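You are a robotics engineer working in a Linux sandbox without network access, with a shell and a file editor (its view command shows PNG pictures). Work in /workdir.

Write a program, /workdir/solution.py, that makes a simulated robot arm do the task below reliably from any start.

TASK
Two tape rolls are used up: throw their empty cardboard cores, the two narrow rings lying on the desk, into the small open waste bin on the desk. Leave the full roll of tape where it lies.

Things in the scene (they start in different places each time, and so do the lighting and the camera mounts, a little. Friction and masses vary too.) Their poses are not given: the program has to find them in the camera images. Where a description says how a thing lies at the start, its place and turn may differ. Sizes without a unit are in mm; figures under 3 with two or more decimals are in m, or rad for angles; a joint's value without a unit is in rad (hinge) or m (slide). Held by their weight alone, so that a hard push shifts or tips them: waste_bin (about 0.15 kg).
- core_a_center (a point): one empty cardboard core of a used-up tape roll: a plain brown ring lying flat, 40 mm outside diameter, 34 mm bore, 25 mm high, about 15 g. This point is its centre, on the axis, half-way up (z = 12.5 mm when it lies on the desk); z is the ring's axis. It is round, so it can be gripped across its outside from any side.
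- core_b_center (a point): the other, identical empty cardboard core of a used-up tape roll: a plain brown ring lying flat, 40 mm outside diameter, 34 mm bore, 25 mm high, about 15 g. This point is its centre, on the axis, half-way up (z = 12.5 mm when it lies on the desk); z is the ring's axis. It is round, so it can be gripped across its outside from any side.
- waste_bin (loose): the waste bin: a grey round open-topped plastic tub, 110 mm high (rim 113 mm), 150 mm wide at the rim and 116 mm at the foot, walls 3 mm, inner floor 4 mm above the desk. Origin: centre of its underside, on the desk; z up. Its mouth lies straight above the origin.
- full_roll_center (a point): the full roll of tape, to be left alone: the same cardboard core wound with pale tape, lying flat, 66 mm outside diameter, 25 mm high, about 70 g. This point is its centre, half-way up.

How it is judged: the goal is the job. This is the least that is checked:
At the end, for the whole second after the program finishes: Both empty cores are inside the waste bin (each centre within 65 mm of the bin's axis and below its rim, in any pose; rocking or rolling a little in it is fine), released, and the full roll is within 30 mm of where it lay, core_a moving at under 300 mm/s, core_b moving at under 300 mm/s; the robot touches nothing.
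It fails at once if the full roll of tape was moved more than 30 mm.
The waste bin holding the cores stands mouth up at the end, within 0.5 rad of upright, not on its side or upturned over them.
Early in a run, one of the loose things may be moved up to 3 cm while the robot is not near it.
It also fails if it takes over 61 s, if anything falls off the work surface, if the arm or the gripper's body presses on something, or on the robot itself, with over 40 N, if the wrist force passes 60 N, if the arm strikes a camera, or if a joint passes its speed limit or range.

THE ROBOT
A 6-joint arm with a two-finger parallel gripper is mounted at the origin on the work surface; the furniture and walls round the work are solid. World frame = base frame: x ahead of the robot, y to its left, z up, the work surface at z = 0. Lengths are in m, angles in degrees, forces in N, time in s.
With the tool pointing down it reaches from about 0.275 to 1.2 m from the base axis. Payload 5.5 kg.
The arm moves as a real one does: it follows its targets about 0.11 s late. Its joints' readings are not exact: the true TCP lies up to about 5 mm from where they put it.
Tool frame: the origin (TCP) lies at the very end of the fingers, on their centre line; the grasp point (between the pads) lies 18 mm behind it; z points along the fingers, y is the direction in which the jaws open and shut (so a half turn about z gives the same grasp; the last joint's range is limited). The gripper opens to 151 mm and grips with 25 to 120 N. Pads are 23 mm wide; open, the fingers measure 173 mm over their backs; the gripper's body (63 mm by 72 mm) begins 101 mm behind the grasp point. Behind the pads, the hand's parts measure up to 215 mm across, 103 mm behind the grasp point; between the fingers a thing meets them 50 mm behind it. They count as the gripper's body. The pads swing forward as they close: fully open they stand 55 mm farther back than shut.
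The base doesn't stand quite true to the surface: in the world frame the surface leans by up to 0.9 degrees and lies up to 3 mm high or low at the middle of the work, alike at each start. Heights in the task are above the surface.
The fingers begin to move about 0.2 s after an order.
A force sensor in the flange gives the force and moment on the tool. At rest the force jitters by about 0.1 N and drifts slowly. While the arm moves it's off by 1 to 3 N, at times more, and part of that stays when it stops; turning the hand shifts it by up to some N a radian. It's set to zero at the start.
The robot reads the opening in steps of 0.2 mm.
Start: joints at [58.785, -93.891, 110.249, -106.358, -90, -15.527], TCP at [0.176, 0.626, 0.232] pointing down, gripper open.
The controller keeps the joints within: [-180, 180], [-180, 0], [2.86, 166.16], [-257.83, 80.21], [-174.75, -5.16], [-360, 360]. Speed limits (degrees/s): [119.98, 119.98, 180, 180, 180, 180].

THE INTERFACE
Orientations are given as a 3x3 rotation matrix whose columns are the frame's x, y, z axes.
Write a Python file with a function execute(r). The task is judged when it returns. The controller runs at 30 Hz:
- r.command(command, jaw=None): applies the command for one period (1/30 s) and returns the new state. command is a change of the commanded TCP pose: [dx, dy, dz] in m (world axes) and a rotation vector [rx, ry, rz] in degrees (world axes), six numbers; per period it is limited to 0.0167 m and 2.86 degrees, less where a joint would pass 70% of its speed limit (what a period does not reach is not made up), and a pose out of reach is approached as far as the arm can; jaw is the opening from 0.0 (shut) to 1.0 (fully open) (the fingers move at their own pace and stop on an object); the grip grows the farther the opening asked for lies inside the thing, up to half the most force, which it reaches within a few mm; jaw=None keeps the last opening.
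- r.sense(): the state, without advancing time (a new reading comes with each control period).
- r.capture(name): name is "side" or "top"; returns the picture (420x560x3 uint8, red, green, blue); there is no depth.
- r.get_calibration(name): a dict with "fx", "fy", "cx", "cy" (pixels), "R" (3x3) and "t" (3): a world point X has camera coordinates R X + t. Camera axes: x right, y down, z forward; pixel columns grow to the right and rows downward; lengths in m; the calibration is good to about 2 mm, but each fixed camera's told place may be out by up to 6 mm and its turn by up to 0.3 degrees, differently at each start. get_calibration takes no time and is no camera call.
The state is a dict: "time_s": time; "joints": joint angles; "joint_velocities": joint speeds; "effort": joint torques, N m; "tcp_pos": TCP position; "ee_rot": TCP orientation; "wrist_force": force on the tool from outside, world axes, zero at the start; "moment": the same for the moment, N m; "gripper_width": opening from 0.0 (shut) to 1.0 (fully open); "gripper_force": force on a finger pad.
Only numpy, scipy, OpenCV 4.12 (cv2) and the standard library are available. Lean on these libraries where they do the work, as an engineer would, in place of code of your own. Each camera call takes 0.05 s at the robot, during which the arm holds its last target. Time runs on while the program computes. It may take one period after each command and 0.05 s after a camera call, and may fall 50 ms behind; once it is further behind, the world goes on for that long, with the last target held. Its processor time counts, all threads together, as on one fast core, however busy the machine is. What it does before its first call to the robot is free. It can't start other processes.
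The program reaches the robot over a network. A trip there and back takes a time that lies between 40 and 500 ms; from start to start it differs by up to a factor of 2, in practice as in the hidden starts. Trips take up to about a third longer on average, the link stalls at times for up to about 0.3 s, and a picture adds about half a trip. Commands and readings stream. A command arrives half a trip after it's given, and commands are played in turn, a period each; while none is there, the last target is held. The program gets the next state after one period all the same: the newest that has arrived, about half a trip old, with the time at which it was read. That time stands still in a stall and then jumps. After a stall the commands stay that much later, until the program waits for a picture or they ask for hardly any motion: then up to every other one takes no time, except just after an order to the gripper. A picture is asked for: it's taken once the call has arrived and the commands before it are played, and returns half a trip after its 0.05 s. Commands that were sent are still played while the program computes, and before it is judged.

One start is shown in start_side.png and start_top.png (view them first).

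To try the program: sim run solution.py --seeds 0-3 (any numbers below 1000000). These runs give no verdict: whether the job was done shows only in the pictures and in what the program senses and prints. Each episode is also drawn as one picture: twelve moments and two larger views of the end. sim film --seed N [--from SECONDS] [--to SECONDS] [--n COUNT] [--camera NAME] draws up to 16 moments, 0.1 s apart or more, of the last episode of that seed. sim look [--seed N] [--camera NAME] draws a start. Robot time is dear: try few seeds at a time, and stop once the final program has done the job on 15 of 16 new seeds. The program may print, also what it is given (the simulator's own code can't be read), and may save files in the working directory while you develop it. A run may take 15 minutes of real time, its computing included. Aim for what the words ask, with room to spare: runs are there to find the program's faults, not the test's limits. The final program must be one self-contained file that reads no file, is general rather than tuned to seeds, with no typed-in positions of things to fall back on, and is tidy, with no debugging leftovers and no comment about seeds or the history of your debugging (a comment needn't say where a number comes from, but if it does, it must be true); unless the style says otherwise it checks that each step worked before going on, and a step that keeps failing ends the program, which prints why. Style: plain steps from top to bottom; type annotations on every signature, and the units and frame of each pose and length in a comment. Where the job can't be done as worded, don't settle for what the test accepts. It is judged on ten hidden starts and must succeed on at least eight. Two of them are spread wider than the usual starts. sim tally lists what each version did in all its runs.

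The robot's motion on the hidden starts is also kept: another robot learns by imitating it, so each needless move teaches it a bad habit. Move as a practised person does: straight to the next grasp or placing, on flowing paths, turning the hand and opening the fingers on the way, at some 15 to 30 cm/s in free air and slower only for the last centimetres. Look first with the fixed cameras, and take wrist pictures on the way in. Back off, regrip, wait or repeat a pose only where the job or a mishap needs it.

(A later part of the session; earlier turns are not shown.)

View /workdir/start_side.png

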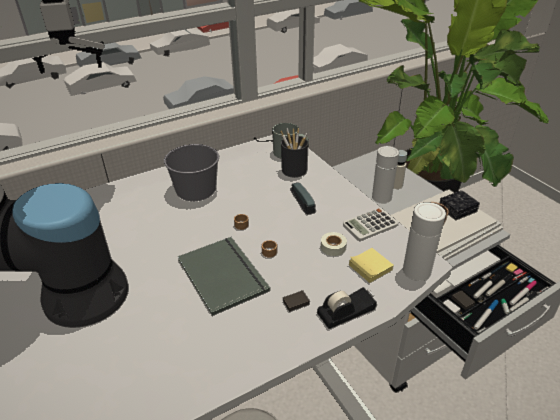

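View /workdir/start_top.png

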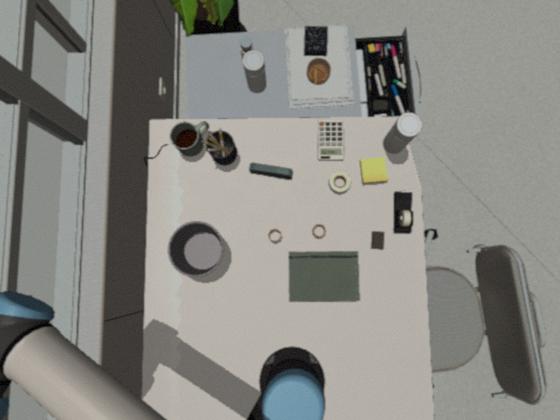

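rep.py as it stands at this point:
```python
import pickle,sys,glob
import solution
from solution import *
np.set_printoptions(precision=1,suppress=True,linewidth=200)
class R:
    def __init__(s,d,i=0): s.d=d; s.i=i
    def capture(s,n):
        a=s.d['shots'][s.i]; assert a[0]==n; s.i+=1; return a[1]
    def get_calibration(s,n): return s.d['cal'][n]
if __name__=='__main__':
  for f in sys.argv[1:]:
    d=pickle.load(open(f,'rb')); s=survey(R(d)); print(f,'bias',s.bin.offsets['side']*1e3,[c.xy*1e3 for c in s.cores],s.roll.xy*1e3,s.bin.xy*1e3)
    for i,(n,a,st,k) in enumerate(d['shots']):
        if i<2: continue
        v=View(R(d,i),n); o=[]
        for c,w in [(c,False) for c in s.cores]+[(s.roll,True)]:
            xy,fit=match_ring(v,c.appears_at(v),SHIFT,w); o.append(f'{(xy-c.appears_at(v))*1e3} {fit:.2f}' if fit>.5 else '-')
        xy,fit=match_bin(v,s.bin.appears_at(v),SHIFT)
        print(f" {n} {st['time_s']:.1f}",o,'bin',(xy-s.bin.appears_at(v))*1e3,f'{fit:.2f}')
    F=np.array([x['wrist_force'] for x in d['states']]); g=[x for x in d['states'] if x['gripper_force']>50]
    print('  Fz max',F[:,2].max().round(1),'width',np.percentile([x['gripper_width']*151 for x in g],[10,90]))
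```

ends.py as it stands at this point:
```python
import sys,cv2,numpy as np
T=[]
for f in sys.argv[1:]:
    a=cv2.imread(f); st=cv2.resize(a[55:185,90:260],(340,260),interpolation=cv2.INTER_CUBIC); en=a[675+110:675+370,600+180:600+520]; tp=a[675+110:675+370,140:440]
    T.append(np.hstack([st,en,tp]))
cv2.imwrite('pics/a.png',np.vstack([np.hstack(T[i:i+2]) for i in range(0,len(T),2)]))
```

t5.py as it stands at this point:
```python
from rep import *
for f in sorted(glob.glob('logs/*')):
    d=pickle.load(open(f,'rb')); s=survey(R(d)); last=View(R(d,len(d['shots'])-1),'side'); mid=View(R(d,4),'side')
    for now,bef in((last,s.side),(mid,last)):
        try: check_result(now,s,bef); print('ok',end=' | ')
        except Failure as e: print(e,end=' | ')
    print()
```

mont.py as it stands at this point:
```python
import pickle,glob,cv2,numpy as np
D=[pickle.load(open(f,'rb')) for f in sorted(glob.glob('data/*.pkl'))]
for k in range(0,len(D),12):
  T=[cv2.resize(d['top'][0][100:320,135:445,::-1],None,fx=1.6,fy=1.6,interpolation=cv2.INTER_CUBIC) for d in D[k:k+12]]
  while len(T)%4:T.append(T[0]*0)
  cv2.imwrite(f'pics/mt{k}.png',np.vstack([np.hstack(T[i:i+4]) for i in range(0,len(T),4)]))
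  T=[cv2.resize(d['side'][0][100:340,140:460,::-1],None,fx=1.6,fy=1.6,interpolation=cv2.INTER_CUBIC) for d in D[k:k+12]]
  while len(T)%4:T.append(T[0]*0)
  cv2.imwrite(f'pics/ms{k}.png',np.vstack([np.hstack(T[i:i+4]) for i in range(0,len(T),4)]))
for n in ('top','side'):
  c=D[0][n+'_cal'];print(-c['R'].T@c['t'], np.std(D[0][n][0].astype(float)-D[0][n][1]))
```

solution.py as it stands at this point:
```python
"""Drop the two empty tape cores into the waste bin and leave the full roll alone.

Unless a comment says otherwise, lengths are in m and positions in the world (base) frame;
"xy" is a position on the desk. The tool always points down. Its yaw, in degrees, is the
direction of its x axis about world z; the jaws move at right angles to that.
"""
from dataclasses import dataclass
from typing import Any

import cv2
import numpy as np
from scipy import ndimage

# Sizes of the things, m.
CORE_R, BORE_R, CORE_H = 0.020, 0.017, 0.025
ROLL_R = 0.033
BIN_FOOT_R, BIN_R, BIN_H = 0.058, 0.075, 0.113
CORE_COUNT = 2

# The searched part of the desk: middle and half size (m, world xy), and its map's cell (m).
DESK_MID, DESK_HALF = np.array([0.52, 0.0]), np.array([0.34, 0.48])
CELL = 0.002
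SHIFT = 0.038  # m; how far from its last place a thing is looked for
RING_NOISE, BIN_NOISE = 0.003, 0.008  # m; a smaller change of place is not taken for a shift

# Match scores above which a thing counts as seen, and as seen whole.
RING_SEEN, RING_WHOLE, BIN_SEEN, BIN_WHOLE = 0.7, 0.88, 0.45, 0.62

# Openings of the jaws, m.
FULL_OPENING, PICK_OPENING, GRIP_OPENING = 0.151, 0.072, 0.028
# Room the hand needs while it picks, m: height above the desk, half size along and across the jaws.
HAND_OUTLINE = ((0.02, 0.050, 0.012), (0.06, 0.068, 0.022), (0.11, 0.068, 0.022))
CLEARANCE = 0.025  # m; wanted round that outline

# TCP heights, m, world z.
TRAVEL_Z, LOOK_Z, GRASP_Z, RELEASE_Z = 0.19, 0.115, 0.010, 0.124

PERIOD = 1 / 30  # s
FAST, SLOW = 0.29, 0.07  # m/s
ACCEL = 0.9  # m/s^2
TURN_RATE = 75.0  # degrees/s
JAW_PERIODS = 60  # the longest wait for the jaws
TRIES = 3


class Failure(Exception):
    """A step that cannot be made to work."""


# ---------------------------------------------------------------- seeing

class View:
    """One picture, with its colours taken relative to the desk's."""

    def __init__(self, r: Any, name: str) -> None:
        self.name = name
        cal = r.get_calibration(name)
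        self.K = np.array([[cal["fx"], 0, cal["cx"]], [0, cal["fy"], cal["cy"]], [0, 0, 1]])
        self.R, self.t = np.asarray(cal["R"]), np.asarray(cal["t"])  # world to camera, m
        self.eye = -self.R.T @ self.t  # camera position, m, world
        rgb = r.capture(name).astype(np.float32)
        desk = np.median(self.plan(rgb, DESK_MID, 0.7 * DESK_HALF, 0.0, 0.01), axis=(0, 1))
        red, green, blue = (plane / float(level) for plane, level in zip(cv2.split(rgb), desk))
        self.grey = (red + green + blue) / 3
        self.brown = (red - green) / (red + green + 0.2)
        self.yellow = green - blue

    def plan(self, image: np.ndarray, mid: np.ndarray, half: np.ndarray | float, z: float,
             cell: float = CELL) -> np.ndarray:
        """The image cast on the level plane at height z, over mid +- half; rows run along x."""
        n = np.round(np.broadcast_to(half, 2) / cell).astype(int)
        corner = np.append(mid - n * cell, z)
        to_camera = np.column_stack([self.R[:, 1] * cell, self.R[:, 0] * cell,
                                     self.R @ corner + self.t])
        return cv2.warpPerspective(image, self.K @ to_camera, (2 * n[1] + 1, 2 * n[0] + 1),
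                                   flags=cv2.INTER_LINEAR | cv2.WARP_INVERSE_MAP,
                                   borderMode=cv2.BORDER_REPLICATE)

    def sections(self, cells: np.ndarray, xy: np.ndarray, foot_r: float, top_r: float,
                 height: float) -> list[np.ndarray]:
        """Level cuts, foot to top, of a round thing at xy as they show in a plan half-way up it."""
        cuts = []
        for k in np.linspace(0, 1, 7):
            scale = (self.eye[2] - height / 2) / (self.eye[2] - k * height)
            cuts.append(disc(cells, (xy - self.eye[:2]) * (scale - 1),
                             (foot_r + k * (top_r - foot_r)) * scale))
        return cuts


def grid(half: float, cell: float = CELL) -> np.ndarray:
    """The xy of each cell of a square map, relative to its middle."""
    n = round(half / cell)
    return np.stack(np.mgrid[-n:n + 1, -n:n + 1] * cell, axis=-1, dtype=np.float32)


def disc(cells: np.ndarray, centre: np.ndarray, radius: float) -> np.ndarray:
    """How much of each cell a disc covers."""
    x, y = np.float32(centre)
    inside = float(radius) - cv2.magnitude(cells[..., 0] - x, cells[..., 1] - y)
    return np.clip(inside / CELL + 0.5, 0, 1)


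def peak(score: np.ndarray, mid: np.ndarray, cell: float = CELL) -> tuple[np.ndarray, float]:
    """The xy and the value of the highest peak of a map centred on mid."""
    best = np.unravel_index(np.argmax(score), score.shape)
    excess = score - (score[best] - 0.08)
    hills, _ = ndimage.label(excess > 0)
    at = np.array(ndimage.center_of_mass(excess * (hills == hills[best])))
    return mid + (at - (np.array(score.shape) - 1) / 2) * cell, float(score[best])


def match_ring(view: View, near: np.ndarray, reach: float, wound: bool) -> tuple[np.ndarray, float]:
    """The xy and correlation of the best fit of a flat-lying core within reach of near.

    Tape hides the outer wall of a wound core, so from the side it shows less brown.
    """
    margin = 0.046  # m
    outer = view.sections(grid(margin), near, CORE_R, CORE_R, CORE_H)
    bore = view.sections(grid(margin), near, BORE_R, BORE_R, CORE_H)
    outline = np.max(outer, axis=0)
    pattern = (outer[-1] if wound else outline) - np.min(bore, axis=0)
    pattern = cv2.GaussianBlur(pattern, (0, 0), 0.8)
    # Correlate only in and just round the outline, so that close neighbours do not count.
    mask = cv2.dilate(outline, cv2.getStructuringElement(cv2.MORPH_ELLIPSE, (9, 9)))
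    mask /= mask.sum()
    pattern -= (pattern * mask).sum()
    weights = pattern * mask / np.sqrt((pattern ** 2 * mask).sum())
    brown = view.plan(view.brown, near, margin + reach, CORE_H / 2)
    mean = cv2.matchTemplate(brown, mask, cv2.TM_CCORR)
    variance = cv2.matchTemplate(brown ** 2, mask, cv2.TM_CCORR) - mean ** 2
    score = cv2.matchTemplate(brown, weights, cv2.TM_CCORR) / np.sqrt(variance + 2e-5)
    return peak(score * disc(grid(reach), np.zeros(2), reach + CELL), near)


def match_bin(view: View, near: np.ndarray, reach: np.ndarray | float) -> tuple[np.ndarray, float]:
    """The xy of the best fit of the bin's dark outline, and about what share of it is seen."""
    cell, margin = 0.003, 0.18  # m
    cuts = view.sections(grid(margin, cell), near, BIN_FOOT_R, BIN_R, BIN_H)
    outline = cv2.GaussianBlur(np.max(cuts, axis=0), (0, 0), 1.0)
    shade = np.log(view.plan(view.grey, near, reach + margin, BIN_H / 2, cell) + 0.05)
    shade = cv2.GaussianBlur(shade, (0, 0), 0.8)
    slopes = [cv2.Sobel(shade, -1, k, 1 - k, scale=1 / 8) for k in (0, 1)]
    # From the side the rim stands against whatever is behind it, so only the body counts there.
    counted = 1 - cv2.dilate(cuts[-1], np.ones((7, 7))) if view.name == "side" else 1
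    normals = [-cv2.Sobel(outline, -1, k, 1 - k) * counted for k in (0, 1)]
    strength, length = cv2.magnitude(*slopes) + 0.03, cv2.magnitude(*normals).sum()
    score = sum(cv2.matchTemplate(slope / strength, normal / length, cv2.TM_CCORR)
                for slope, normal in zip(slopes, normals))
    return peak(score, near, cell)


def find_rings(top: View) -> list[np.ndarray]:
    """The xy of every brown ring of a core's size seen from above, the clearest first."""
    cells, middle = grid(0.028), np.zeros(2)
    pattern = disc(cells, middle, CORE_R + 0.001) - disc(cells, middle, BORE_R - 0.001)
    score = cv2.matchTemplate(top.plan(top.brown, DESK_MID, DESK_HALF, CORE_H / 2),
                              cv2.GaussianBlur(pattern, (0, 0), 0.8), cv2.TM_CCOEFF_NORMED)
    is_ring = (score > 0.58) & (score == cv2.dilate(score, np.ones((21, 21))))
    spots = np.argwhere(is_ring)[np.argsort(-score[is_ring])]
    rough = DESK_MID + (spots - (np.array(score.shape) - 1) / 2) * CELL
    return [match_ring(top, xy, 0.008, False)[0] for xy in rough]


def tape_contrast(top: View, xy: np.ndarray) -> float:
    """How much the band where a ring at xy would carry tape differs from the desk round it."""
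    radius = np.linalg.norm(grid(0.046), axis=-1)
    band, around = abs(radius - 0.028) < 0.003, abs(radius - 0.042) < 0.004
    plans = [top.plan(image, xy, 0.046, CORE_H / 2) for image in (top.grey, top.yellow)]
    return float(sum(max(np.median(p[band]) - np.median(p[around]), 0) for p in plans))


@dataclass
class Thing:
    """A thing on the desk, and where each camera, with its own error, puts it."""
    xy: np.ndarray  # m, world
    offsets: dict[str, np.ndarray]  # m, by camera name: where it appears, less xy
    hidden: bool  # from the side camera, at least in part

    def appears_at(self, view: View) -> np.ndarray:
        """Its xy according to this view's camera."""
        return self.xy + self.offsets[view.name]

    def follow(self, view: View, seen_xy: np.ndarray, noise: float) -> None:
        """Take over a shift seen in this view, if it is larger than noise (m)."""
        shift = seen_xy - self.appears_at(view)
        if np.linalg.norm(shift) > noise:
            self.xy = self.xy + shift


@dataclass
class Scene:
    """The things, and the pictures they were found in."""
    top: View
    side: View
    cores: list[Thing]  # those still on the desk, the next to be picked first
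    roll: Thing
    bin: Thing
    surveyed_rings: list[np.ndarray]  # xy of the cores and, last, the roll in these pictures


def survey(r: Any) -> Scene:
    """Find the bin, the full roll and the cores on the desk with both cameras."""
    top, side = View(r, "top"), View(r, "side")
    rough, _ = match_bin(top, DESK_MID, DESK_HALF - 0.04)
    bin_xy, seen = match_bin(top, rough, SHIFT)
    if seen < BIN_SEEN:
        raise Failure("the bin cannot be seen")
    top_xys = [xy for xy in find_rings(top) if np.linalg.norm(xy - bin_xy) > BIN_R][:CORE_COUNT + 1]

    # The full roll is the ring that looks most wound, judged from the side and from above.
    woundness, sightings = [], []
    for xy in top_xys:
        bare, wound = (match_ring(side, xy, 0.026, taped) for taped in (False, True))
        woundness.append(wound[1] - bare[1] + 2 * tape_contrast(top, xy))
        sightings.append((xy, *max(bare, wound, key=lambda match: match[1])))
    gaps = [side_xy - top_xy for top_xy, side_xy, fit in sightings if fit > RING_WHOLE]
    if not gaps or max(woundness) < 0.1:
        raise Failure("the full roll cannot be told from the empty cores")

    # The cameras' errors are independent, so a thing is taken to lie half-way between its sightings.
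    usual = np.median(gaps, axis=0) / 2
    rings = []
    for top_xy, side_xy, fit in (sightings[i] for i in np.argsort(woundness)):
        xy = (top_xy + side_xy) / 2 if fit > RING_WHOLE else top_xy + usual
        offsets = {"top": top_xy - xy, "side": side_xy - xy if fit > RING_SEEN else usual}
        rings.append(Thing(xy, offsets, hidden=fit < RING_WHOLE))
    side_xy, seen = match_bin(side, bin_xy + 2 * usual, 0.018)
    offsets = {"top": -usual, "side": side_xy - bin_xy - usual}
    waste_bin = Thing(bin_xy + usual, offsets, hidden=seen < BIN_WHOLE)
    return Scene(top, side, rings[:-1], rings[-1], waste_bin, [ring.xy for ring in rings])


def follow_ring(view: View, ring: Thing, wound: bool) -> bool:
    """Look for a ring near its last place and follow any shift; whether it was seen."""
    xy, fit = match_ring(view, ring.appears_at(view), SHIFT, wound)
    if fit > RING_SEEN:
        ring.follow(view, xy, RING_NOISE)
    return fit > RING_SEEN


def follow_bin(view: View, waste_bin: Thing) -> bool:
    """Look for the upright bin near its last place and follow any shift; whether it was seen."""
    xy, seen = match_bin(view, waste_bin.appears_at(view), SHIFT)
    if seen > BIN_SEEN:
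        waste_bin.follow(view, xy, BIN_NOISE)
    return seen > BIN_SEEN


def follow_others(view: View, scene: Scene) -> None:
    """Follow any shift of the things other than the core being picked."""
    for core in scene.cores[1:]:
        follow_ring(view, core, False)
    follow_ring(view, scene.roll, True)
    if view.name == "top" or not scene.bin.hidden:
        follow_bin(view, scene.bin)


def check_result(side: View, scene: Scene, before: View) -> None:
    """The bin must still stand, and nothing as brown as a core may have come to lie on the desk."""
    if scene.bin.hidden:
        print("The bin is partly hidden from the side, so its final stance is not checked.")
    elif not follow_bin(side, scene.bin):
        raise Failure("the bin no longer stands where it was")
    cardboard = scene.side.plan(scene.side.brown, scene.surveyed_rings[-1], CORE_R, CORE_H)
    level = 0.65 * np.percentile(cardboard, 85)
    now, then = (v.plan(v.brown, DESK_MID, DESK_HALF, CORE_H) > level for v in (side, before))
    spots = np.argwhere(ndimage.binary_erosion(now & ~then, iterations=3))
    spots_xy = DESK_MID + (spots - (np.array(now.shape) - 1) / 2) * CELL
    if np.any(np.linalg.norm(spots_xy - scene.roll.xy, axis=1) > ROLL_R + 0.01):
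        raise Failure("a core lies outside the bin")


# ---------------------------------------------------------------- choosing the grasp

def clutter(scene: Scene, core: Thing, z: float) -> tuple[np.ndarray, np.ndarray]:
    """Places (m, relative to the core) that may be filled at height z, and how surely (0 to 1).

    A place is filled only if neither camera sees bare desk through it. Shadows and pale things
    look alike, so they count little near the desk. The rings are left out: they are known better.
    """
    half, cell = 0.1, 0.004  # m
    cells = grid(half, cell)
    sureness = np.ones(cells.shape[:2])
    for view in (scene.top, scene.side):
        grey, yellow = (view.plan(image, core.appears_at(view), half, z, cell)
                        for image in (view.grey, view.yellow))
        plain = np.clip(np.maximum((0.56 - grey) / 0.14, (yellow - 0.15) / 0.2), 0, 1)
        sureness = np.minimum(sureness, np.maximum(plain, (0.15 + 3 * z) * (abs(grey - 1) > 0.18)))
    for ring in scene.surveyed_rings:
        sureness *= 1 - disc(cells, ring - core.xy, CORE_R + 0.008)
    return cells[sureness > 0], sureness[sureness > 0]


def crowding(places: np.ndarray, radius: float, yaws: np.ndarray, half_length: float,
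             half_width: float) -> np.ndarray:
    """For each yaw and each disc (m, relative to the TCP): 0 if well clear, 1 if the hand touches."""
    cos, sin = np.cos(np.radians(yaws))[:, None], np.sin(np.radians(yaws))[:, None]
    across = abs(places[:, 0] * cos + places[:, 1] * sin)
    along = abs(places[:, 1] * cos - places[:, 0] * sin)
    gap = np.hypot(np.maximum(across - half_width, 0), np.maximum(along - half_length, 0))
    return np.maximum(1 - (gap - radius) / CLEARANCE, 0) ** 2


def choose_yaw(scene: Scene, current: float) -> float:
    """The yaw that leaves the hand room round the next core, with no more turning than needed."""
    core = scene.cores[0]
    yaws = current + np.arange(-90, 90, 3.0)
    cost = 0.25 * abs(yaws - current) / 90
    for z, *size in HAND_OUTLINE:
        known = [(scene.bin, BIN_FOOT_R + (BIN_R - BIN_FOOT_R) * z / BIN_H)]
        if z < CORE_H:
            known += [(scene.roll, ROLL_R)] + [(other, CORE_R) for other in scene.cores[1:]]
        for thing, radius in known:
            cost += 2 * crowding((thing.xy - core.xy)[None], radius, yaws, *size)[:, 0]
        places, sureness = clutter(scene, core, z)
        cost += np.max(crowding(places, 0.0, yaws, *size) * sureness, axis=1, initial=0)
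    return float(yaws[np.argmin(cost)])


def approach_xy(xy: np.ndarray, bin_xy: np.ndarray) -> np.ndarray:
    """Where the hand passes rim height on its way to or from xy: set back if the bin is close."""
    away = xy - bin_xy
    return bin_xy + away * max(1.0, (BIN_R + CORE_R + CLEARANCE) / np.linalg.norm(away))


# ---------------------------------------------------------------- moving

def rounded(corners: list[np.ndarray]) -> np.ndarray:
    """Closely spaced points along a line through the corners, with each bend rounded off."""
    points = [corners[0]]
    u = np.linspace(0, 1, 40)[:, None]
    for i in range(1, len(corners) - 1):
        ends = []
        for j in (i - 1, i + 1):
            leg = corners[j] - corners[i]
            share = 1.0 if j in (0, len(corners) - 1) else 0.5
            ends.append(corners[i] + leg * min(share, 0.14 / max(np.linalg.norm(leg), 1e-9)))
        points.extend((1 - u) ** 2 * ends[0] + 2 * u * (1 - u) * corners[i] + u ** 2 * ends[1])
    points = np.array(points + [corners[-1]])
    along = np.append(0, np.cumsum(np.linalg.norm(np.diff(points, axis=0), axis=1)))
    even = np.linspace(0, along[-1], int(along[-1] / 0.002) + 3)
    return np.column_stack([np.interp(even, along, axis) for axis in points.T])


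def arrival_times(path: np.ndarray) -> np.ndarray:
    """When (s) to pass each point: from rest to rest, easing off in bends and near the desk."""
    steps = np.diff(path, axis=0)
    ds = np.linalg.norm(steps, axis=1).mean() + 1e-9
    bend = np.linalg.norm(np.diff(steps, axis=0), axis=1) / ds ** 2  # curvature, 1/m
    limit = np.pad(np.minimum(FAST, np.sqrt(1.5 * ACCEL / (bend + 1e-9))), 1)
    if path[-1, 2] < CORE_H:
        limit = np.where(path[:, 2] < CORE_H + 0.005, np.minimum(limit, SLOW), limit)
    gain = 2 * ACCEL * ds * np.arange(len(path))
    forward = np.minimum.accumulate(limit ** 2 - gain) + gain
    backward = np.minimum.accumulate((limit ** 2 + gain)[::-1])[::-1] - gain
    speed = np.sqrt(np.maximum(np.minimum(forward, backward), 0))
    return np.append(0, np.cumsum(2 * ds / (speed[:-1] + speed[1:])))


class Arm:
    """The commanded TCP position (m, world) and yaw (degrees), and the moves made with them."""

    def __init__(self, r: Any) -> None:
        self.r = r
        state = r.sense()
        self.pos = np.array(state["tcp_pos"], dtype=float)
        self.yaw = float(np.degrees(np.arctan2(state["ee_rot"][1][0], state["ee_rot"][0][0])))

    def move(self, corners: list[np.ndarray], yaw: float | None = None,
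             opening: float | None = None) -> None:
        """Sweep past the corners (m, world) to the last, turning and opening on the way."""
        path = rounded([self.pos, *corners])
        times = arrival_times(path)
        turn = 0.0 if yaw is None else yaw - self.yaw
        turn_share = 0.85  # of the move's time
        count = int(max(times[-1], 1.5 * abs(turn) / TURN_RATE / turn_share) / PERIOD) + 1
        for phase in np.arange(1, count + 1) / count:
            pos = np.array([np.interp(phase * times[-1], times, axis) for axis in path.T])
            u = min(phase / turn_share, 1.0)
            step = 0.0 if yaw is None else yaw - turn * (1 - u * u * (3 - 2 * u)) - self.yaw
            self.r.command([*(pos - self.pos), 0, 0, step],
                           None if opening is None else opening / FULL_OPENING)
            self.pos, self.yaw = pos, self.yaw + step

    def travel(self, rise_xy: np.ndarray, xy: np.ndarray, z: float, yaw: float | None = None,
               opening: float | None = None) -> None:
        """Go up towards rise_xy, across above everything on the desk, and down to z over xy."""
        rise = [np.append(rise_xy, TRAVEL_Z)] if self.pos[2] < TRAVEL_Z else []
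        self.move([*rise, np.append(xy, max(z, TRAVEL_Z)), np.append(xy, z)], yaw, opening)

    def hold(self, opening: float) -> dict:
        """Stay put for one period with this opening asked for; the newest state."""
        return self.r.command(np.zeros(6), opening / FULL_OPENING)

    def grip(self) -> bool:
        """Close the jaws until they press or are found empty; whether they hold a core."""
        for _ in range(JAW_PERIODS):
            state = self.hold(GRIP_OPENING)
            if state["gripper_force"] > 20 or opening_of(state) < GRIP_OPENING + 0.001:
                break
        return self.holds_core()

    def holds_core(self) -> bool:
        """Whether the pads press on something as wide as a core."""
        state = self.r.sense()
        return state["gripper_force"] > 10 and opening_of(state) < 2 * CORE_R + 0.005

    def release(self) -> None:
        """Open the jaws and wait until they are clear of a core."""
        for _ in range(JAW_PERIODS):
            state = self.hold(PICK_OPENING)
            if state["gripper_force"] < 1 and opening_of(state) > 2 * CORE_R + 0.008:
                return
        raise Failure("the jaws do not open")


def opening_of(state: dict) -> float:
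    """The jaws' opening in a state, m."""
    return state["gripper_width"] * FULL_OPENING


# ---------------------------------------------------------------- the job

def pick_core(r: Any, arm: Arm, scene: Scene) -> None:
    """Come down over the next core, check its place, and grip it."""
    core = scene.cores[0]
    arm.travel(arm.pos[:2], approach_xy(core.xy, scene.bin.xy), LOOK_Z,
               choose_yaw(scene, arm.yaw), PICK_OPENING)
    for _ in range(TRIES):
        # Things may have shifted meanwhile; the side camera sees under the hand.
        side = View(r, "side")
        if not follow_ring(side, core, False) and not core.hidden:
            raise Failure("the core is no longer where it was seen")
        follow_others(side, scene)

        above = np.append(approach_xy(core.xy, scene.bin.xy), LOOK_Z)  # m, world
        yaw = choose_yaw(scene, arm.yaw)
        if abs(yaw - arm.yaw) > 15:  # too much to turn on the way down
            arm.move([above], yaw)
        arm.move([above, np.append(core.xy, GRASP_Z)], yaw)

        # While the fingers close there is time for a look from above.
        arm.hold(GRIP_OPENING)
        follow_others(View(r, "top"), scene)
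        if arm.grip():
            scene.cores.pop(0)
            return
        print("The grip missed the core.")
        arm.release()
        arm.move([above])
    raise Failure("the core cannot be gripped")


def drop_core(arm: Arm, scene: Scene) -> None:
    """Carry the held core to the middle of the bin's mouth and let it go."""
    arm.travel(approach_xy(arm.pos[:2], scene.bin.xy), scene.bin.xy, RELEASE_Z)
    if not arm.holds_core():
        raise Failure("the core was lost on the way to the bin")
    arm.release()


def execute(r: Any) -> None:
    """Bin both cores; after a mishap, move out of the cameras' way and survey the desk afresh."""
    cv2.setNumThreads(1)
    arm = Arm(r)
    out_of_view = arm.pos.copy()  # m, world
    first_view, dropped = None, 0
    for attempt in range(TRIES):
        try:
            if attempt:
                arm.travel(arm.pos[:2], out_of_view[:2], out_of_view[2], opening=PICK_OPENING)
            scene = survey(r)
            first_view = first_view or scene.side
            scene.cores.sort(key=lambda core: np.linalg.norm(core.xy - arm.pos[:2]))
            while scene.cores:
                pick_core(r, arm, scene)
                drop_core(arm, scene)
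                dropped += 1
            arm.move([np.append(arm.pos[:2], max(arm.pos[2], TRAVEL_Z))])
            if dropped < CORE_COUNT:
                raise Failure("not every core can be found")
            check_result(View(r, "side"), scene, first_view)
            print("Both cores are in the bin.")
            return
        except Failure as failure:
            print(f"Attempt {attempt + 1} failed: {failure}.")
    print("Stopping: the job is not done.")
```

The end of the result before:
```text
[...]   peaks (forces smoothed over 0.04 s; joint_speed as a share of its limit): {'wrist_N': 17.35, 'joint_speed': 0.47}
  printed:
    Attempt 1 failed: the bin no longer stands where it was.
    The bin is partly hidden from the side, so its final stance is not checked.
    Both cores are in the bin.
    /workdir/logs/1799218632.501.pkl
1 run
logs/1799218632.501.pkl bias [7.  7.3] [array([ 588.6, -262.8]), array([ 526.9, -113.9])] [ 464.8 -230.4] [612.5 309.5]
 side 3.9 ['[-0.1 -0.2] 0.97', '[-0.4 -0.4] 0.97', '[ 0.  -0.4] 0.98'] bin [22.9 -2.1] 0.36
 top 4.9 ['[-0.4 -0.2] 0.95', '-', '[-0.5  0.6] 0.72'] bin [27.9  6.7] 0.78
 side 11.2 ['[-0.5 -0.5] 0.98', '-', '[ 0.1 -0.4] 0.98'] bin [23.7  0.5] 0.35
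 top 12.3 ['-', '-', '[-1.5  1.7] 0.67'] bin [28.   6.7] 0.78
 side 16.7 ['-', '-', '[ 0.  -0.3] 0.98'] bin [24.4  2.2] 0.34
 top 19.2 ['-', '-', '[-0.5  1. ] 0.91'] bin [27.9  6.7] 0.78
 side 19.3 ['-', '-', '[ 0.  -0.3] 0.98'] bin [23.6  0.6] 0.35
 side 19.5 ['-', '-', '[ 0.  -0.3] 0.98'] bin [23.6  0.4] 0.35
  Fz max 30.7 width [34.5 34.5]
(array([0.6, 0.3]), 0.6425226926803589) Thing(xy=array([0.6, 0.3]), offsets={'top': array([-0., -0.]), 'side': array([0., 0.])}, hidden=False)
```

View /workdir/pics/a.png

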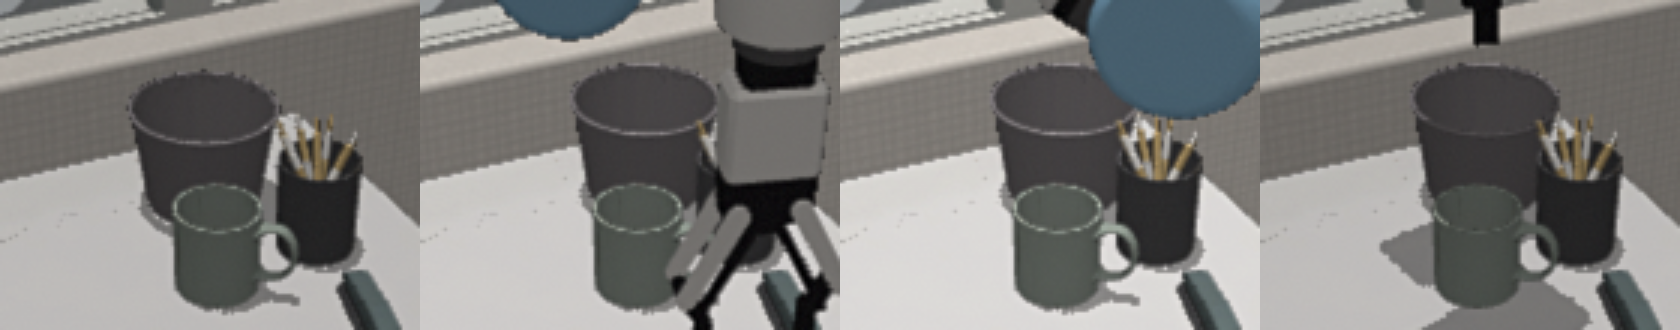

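```bash
cd /workdir; python3 - <<'E'
s=open('solution.py').read()
def rep(a,b):
    global s
    assert s.count(a)==1,a
    s=s.replace(a,b)
rep('''def match_bin(view: View, near: np.ndarray, reach: np.ndarray | float) -> tuple[np.ndarray, float]:
    """The xy of the best fit of the bin's dark outline, and about what share of it is seen."""
''','''def match_bin(view: View, near: np.ndarray, reach: np.ndarray | float,
              by_rim: bool) -> tuple[np.ndarray, float]:
    """The xy of the best fit of the bin's dark outline, and about what share of it is seen.

    Either the rim's part of the outline counts, or the body's. From the side the body is the
    better guide, as the rim stands against whatever is behind it.
    """
''')
rep('''    # From the side the rim stands against whatever is behind it, so only the body counts there.
    counted = 1 - cv2.dilate(cuts[-1], np.ones((7, 7))) if view.name == "side" else 1
''','''    rim = cv2.dilate(cuts[-1], np.ones((7, 7)))
    counted = rim if by_rim else 1 - rim
''')
rep('DESK_HALF - 0.04)','DESK_HALF - 0.04, by_rim=True)')
rep('match_bin(top, rough, SHIFT)','match_bin(top, rough, SHIFT, by_rim=True)')
rep('2 * usual, 0.018)','2 * usual, 0.018, by_rim=False)')
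i=s.index('def follow_bin'); j=s.index('def follow_others'); s=s[:i]+s[j:]
rep('''        follow_bin(view, scene.bin)
''','''        xy, seen = match_bin(view, scene.bin.appears_at(view), SHIFT, by_rim=view.name == "top")
        if seen > BIN_SEEN:
            scene.bin.follow(view, xy, BIN_NOISE)
''')
rep('''    if scene.bin.hidden:
        print("The bin is partly hidden from the side, so its final stance is not checked.")
    elif not follow_bin(side, scene.bin):
''','''    bin_xy = scene.bin.appears_at(side)
    if all(match_bin(side, bin_xy, SHIFT, by_rim)[1] < BIN_SEEN for by_rim in (False, True)):
''')
open('solution.py','w').write(s)
E
cat > t6.py <<'E'
from rep import *
for f in sorted(glob.glob('logs/*')+glob.glob('old/*')):
    d=pickle.load(open(f,'rb')); s=survey(R(d)); k=len(d['shots'])-1
    for i in range(2,k):
        follow_others(View(R(d,i),d['shots'][i][0]),s)
    last=View(R(d,k),'side'); p=s.bin.appears_at(last); check_result(last,s,s.side)
    print([round(match_bin(last,p,SHIFT,b)[1],2) for b in(False,True)],'elsewhere',[round(match_bin(last,p+[-.17,0],SHIFT,b)[1],2) for b in(False,True)])
class Q:
    def __init__(s,d): s.d=d
    def capture(s,n): return s.d[n][0]
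    def get_calibration(s,n): return s.d[n+'_cal']
o=[]
for f in sorted(glob.glob('data/*.pkl')):
    s=survey(Q(pickle.load(open(f,'rb')))); o.append([len(s.cores),match_bin(s.top,s.bin.appears_at(s.top),SHIFT,True)[1]*100,s.bin.hidden])
print(np.array(o).T)
E
python3 t6.py
```

```text
[0.37, 0.68] elsewhere [0.03, 0.2]
[0.79, 0.73] elsewhere [0.07, 0.03]
[0.79, 0.7] elsewhere [0.13, 0.04]
[0.76, 0.61] elsewhere [0.01, 0.04]
[0.77, 0.62] elsewhere [0.01, 0.04]
[0.73, 0.59] elsewhere [0.01, 0.05]
[0.7, 0.41] elsewhere [0.17, 0.16]
[0.73, 0.58] elsewhere [0.07, 0.03]
[0.78, 0.56] elsewhere [0.18, 0.04]
[0.68, 0.59] elsewhere [0.0, 0.03]
[[ 2.   2.   2.   2.   2.   2.   2.   2.   2.   2.   2.   2.   2.   2.   2.   2.   2.   2.   2.   2.   2.   2.   2.   2.   2.   2. ]
 [74.1 72.7 66.9 71.8 81.5 83.9 75.2 75.3 73.  71.4 77.8 81.6 81.2 73.5 83.3 76.9 81.4 74.  60.6 81.  78.  70.8 75.7 78.  73.3 72.2]
 [ 0.   0.   0.   0.   0.   0.   0.   0.   0.   0.   0.   0.   0.   0.   0.   0.   0.   0.   0.   0.   0.   0.   0.   0.   0.   0. ]]
```

```bash
cd /workdir; sim run solution.py --seeds 109 | grep -v drawn; sim run solution.py --seeds 300-307 | grep -v drawn | paste - - - - | sed 's/peaks.*limit)://'; python3 ends.py pics/film_*_30[0-7].png
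```

View /workdir/pics/a.png

```text
seed 109: ran (18.03 s)
  peaks (forces smoothed over 0.04 s; joint_speed as a share of its limit): {'wrist_N': 17.35, 'joint_speed': 0.48}
  printed:
    Both cores are in the bin.
1 run
seed 300: ran (19.61 s)	   {'wrist_N': 19.06, 'joint_speed': 0.34}	  printed:	    Attempt 1 failed: a core lies outside the bin.
    Both cores are in the bin.	seed 301: ran (14.17 s)	   {'wrist_N': 22.81, 'joint_speed': 0.34}	  printed:
    Both cores are in the bin.	seed 302: ran (15.43 s)	   {'wrist_N': 15.93, 'joint_speed': 0.35}	  printed:
    Both cores are in the bin.	seed 303: ran (16.27 s)	   {'wrist_N': 18.69, 'joint_speed': 0.34}	  printed:
    Both cores are in the bin.	seed 304: ran (15.27 s, 0.07 s of it while the program computed)	   {'wrist_N': 19.4, 'joint_speed': 0.32}	  printed:
    Both cores are in the bin.	seed 305: ran (14.96 s)	   {'wrist_N': 23.8, 'joint_speed': 0.34}	  printed:
    Both cores are in the bin.	seed 306: ran (17.53 s)	   {'wrist_N': 16.22, 'joint_speed': 0.31}	  printed:
    Both cores are in the bin.	seed 307: ran (17.17 s)	   {'wrist_N': 21.79, 'joint_speed': 0.34}	  printed:
    Both cores are in the bin.	8 run
```

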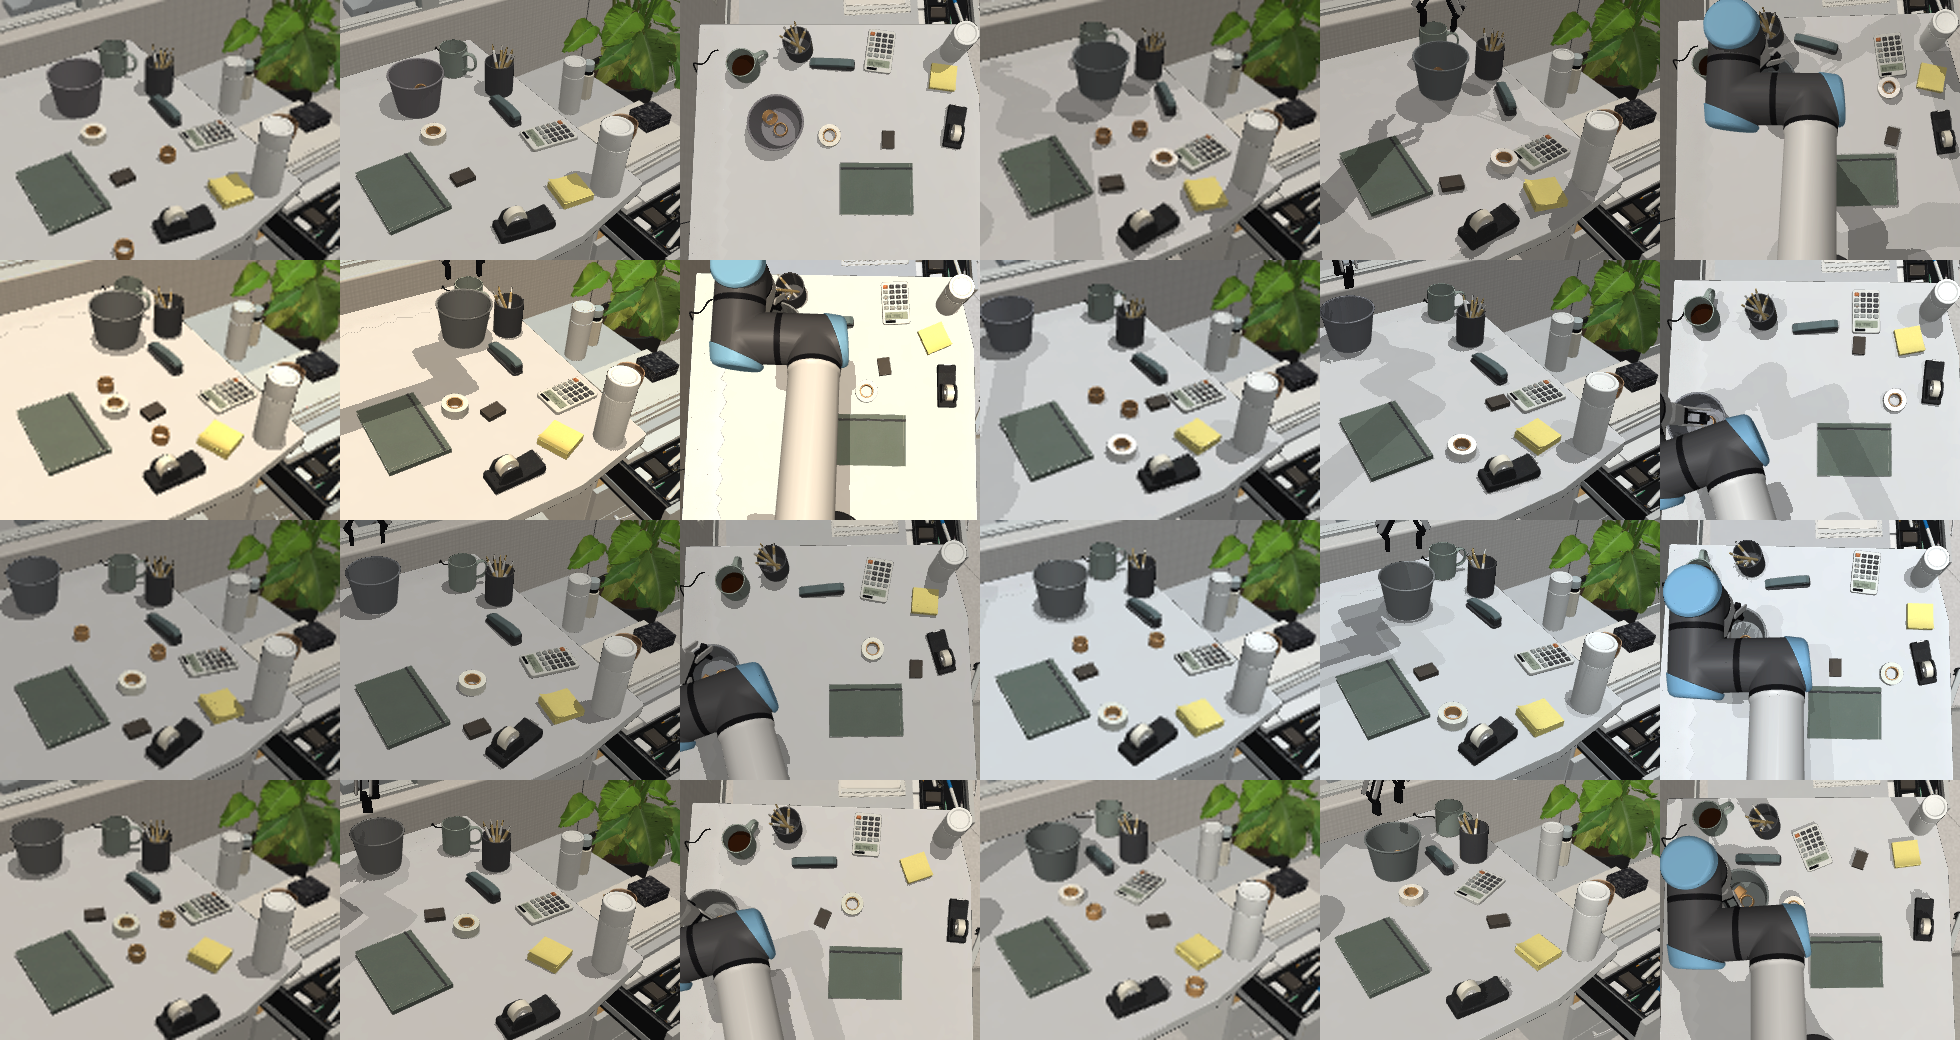

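```bash
cd /workdir; python3 - <<'E'
s=open('solution.py').read()
a='''    if np.any(np.linalg.norm(spots_xy - scene.roll.xy, axis=1) > ROLL_R + 0.01):
'''
b='''    # Where the lines of sight to those spots cross rim height: a binned core may show in the mouth.
    at_rim = spots_xy + (side.eye[:2] - spots_xy) * (BIN_H - CORE_H) / (side.eye[2] - CORE_H)
    in_bin = np.linalg.norm(at_rim - bin_xy, axis=1) < BIN_R + 0.01
    in_roll = np.linalg.norm(spots_xy - scene.roll.xy, axis=1) < ROLL_R + 0.01
    if not np.all(in_bin | in_roll):
'''
assert a in s; open('solution.py','w').write(s.replace(a,b))
E
sed -i "s/glob.glob('logs\/\*')/glob.glob('old\/*')/" t5.py; python3 t5.py; sim run solution.py --seeds 300 | grep -v drawn;  sim run solution.py --seeds 400-407 | grep -v -e drawn -e printed: | sed 's/peaks.*limit)://'; python3 ends.py pics/film_*_40[0-7].png
```

View /workdir/pics/a.png

```text
ok | a core lies outside the bin | 
ok | a core lies outside the bin | 
ok | a core lies outside the bin | 
ok | a core lies outside the bin | 
ok | a core lies outside the bin | 
ok | a core lies outside the bin | 
ok | a core lies outside the bin | 
ok | a core lies outside the bin | 
ok | a core lies outside the bin | 
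seed 300: ran (16.94 s)
  peaks (forces smoothed over 0.04 s; joint_speed as a share of its limit): {'wrist_N': 19.06, 'joint_speed': 0.34}
  printed:
    Both cores are in the bin.
1 run
seed 400: ran (16.43 s, 0.07 s of it while the program computed)
   {'wrist_N': 16.53, 'joint_speed': 0.35}
    Both cores are in the bin.
seed 401: ran (14.52 s)
   {'wrist_N': 17.34, 'joint_speed': 0.48}
    Both cores are in the bin.
seed 402: ran (17.38 s, 0.05 s of it while the program computed)
   {'wrist_N': 17.51, 'joint_speed': 0.33}
    Both cores are in the bin.
seed 403: ran (15.3 s)
   {'wrist_N': 18.87, 'joint_speed': 0.29}
    Both cores are in the bin.
seed 404: ran (15.97 s)
   {'wrist_N': 16.69, 'joint_speed': 0.54}
    Both cores are in the bin.
seed 405: ran (16.69 s, 0.07 s of it while the program computed)
   {'wrist_N': 18.34, 'joint_speed': 0.3}
    Both cores are in the bin.
seed 406: ran (15.0 s)
   {'wrist_N': 17.35, 'joint_speed': 0.31}
    Both cores are in the bin.
seed 407: ran (15.52 s, 0.06 s of it while the program computed)
   {'wrist_N': 19.45, 'joint_speed': 0.34}
    Both cores are in the bin.
8 run
```

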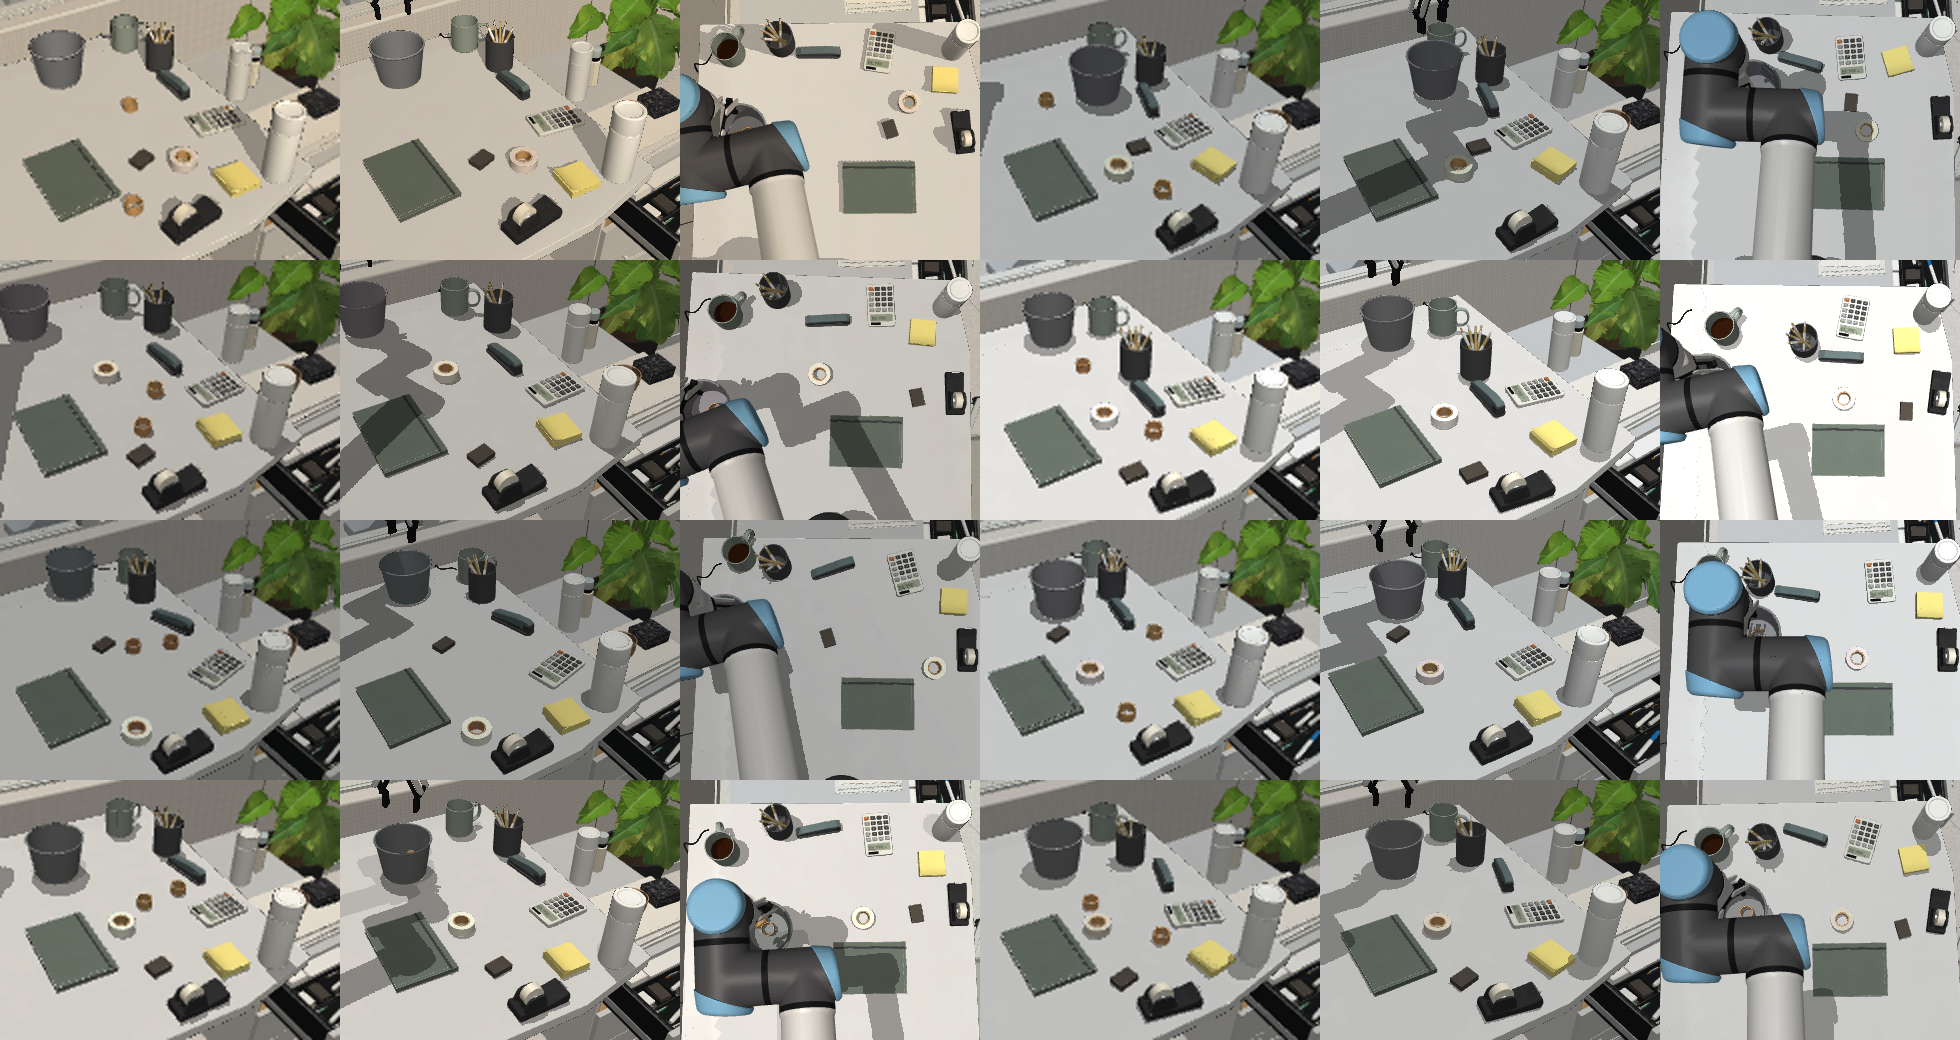

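```bash
cd /workdir; sim run solution.py --seeds 408-415 | grep -v -e drawn -e printed: | sed 's/peaks.*limit)://'; python3 ends.py pics/film_*_40[89].png pics/film_*_41[0-5].png; sim tally | tail -4; grep -niE "seed|open\(|pickle" solution.py; wc -l solution.py
```

View /workdir/pics/a.png

```text
seed 408: ran (15.55 s)
   {'wrist_N': 17.41, 'joint_speed': 0.42}
    Both cores are in the bin.
seed 409: ran (17.69 s, 0.05 s of it while the program computed)
   {'wrist_N': 17.96, 'joint_speed': 0.38}
    Both cores are in the bin.
seed 410: ran (17.68 s)
   {'wrist_N': 16.77, 'joint_speed': 0.45}
    Both cores are in the bin.
seed 411: ran (14.89 s)
   {'wrist_N': 18.84, 'joint_speed': 0.59}
    Both cores are in the bin.
seed 412: ran (16.09 s, 0.06 s of it while the program computed)
   {'wrist_N': 16.87, 'joint_speed': 0.48}
    Both cores are in the bin.
seed 413: ran (18.31 s, 0.05 s of it while the program computed)
   {'wrist_N': 18.88, 'joint_speed': 0.39}
    Both cores are in the bin.
seed 414: ran (16.83 s)
   {'wrist_N': 15.43, 'joint_speed': 0.38}
    Both cores are in the bin.
seed 415: ran (18.23 s)
   {'wrist_N': 14.79, 'joint_speed': 0.32}
    Both cores are in the bin.
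8 run
version 10, solution.py: 9 runs, on seeds 109,200-207; peak wrist force 23 N, highest fall 95 mm
version 11, dev.py: 1 runs, on seeds 109; peak wrist force 17 N, highest fall 95 mm
version 12, solution.py: 9 runs, on seeds 109,300-307; peak wrist force 24 N, highest fall 95 mm
version 13, solution.py as it stands: 17 runs, on seeds 300,400-415; peak wrist force 19 N, highest fall 95 mm
489 solution.py
```

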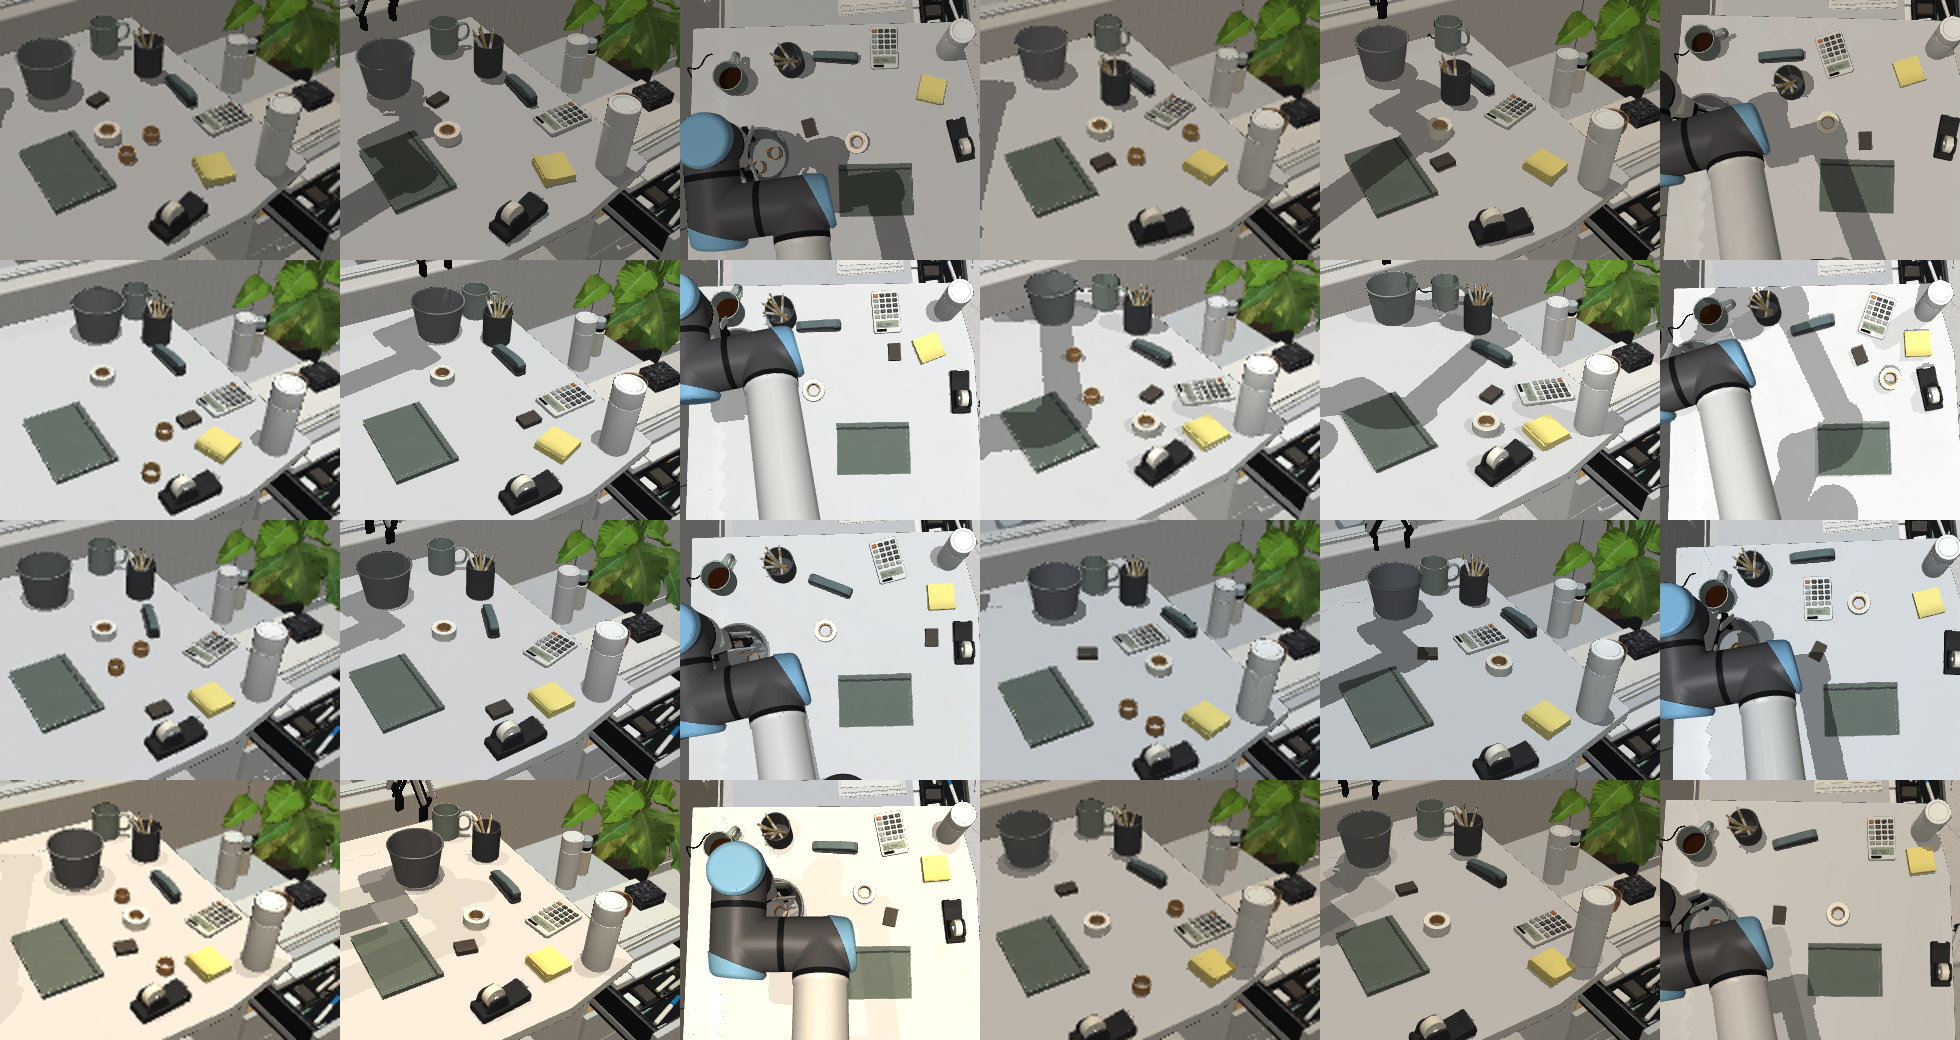

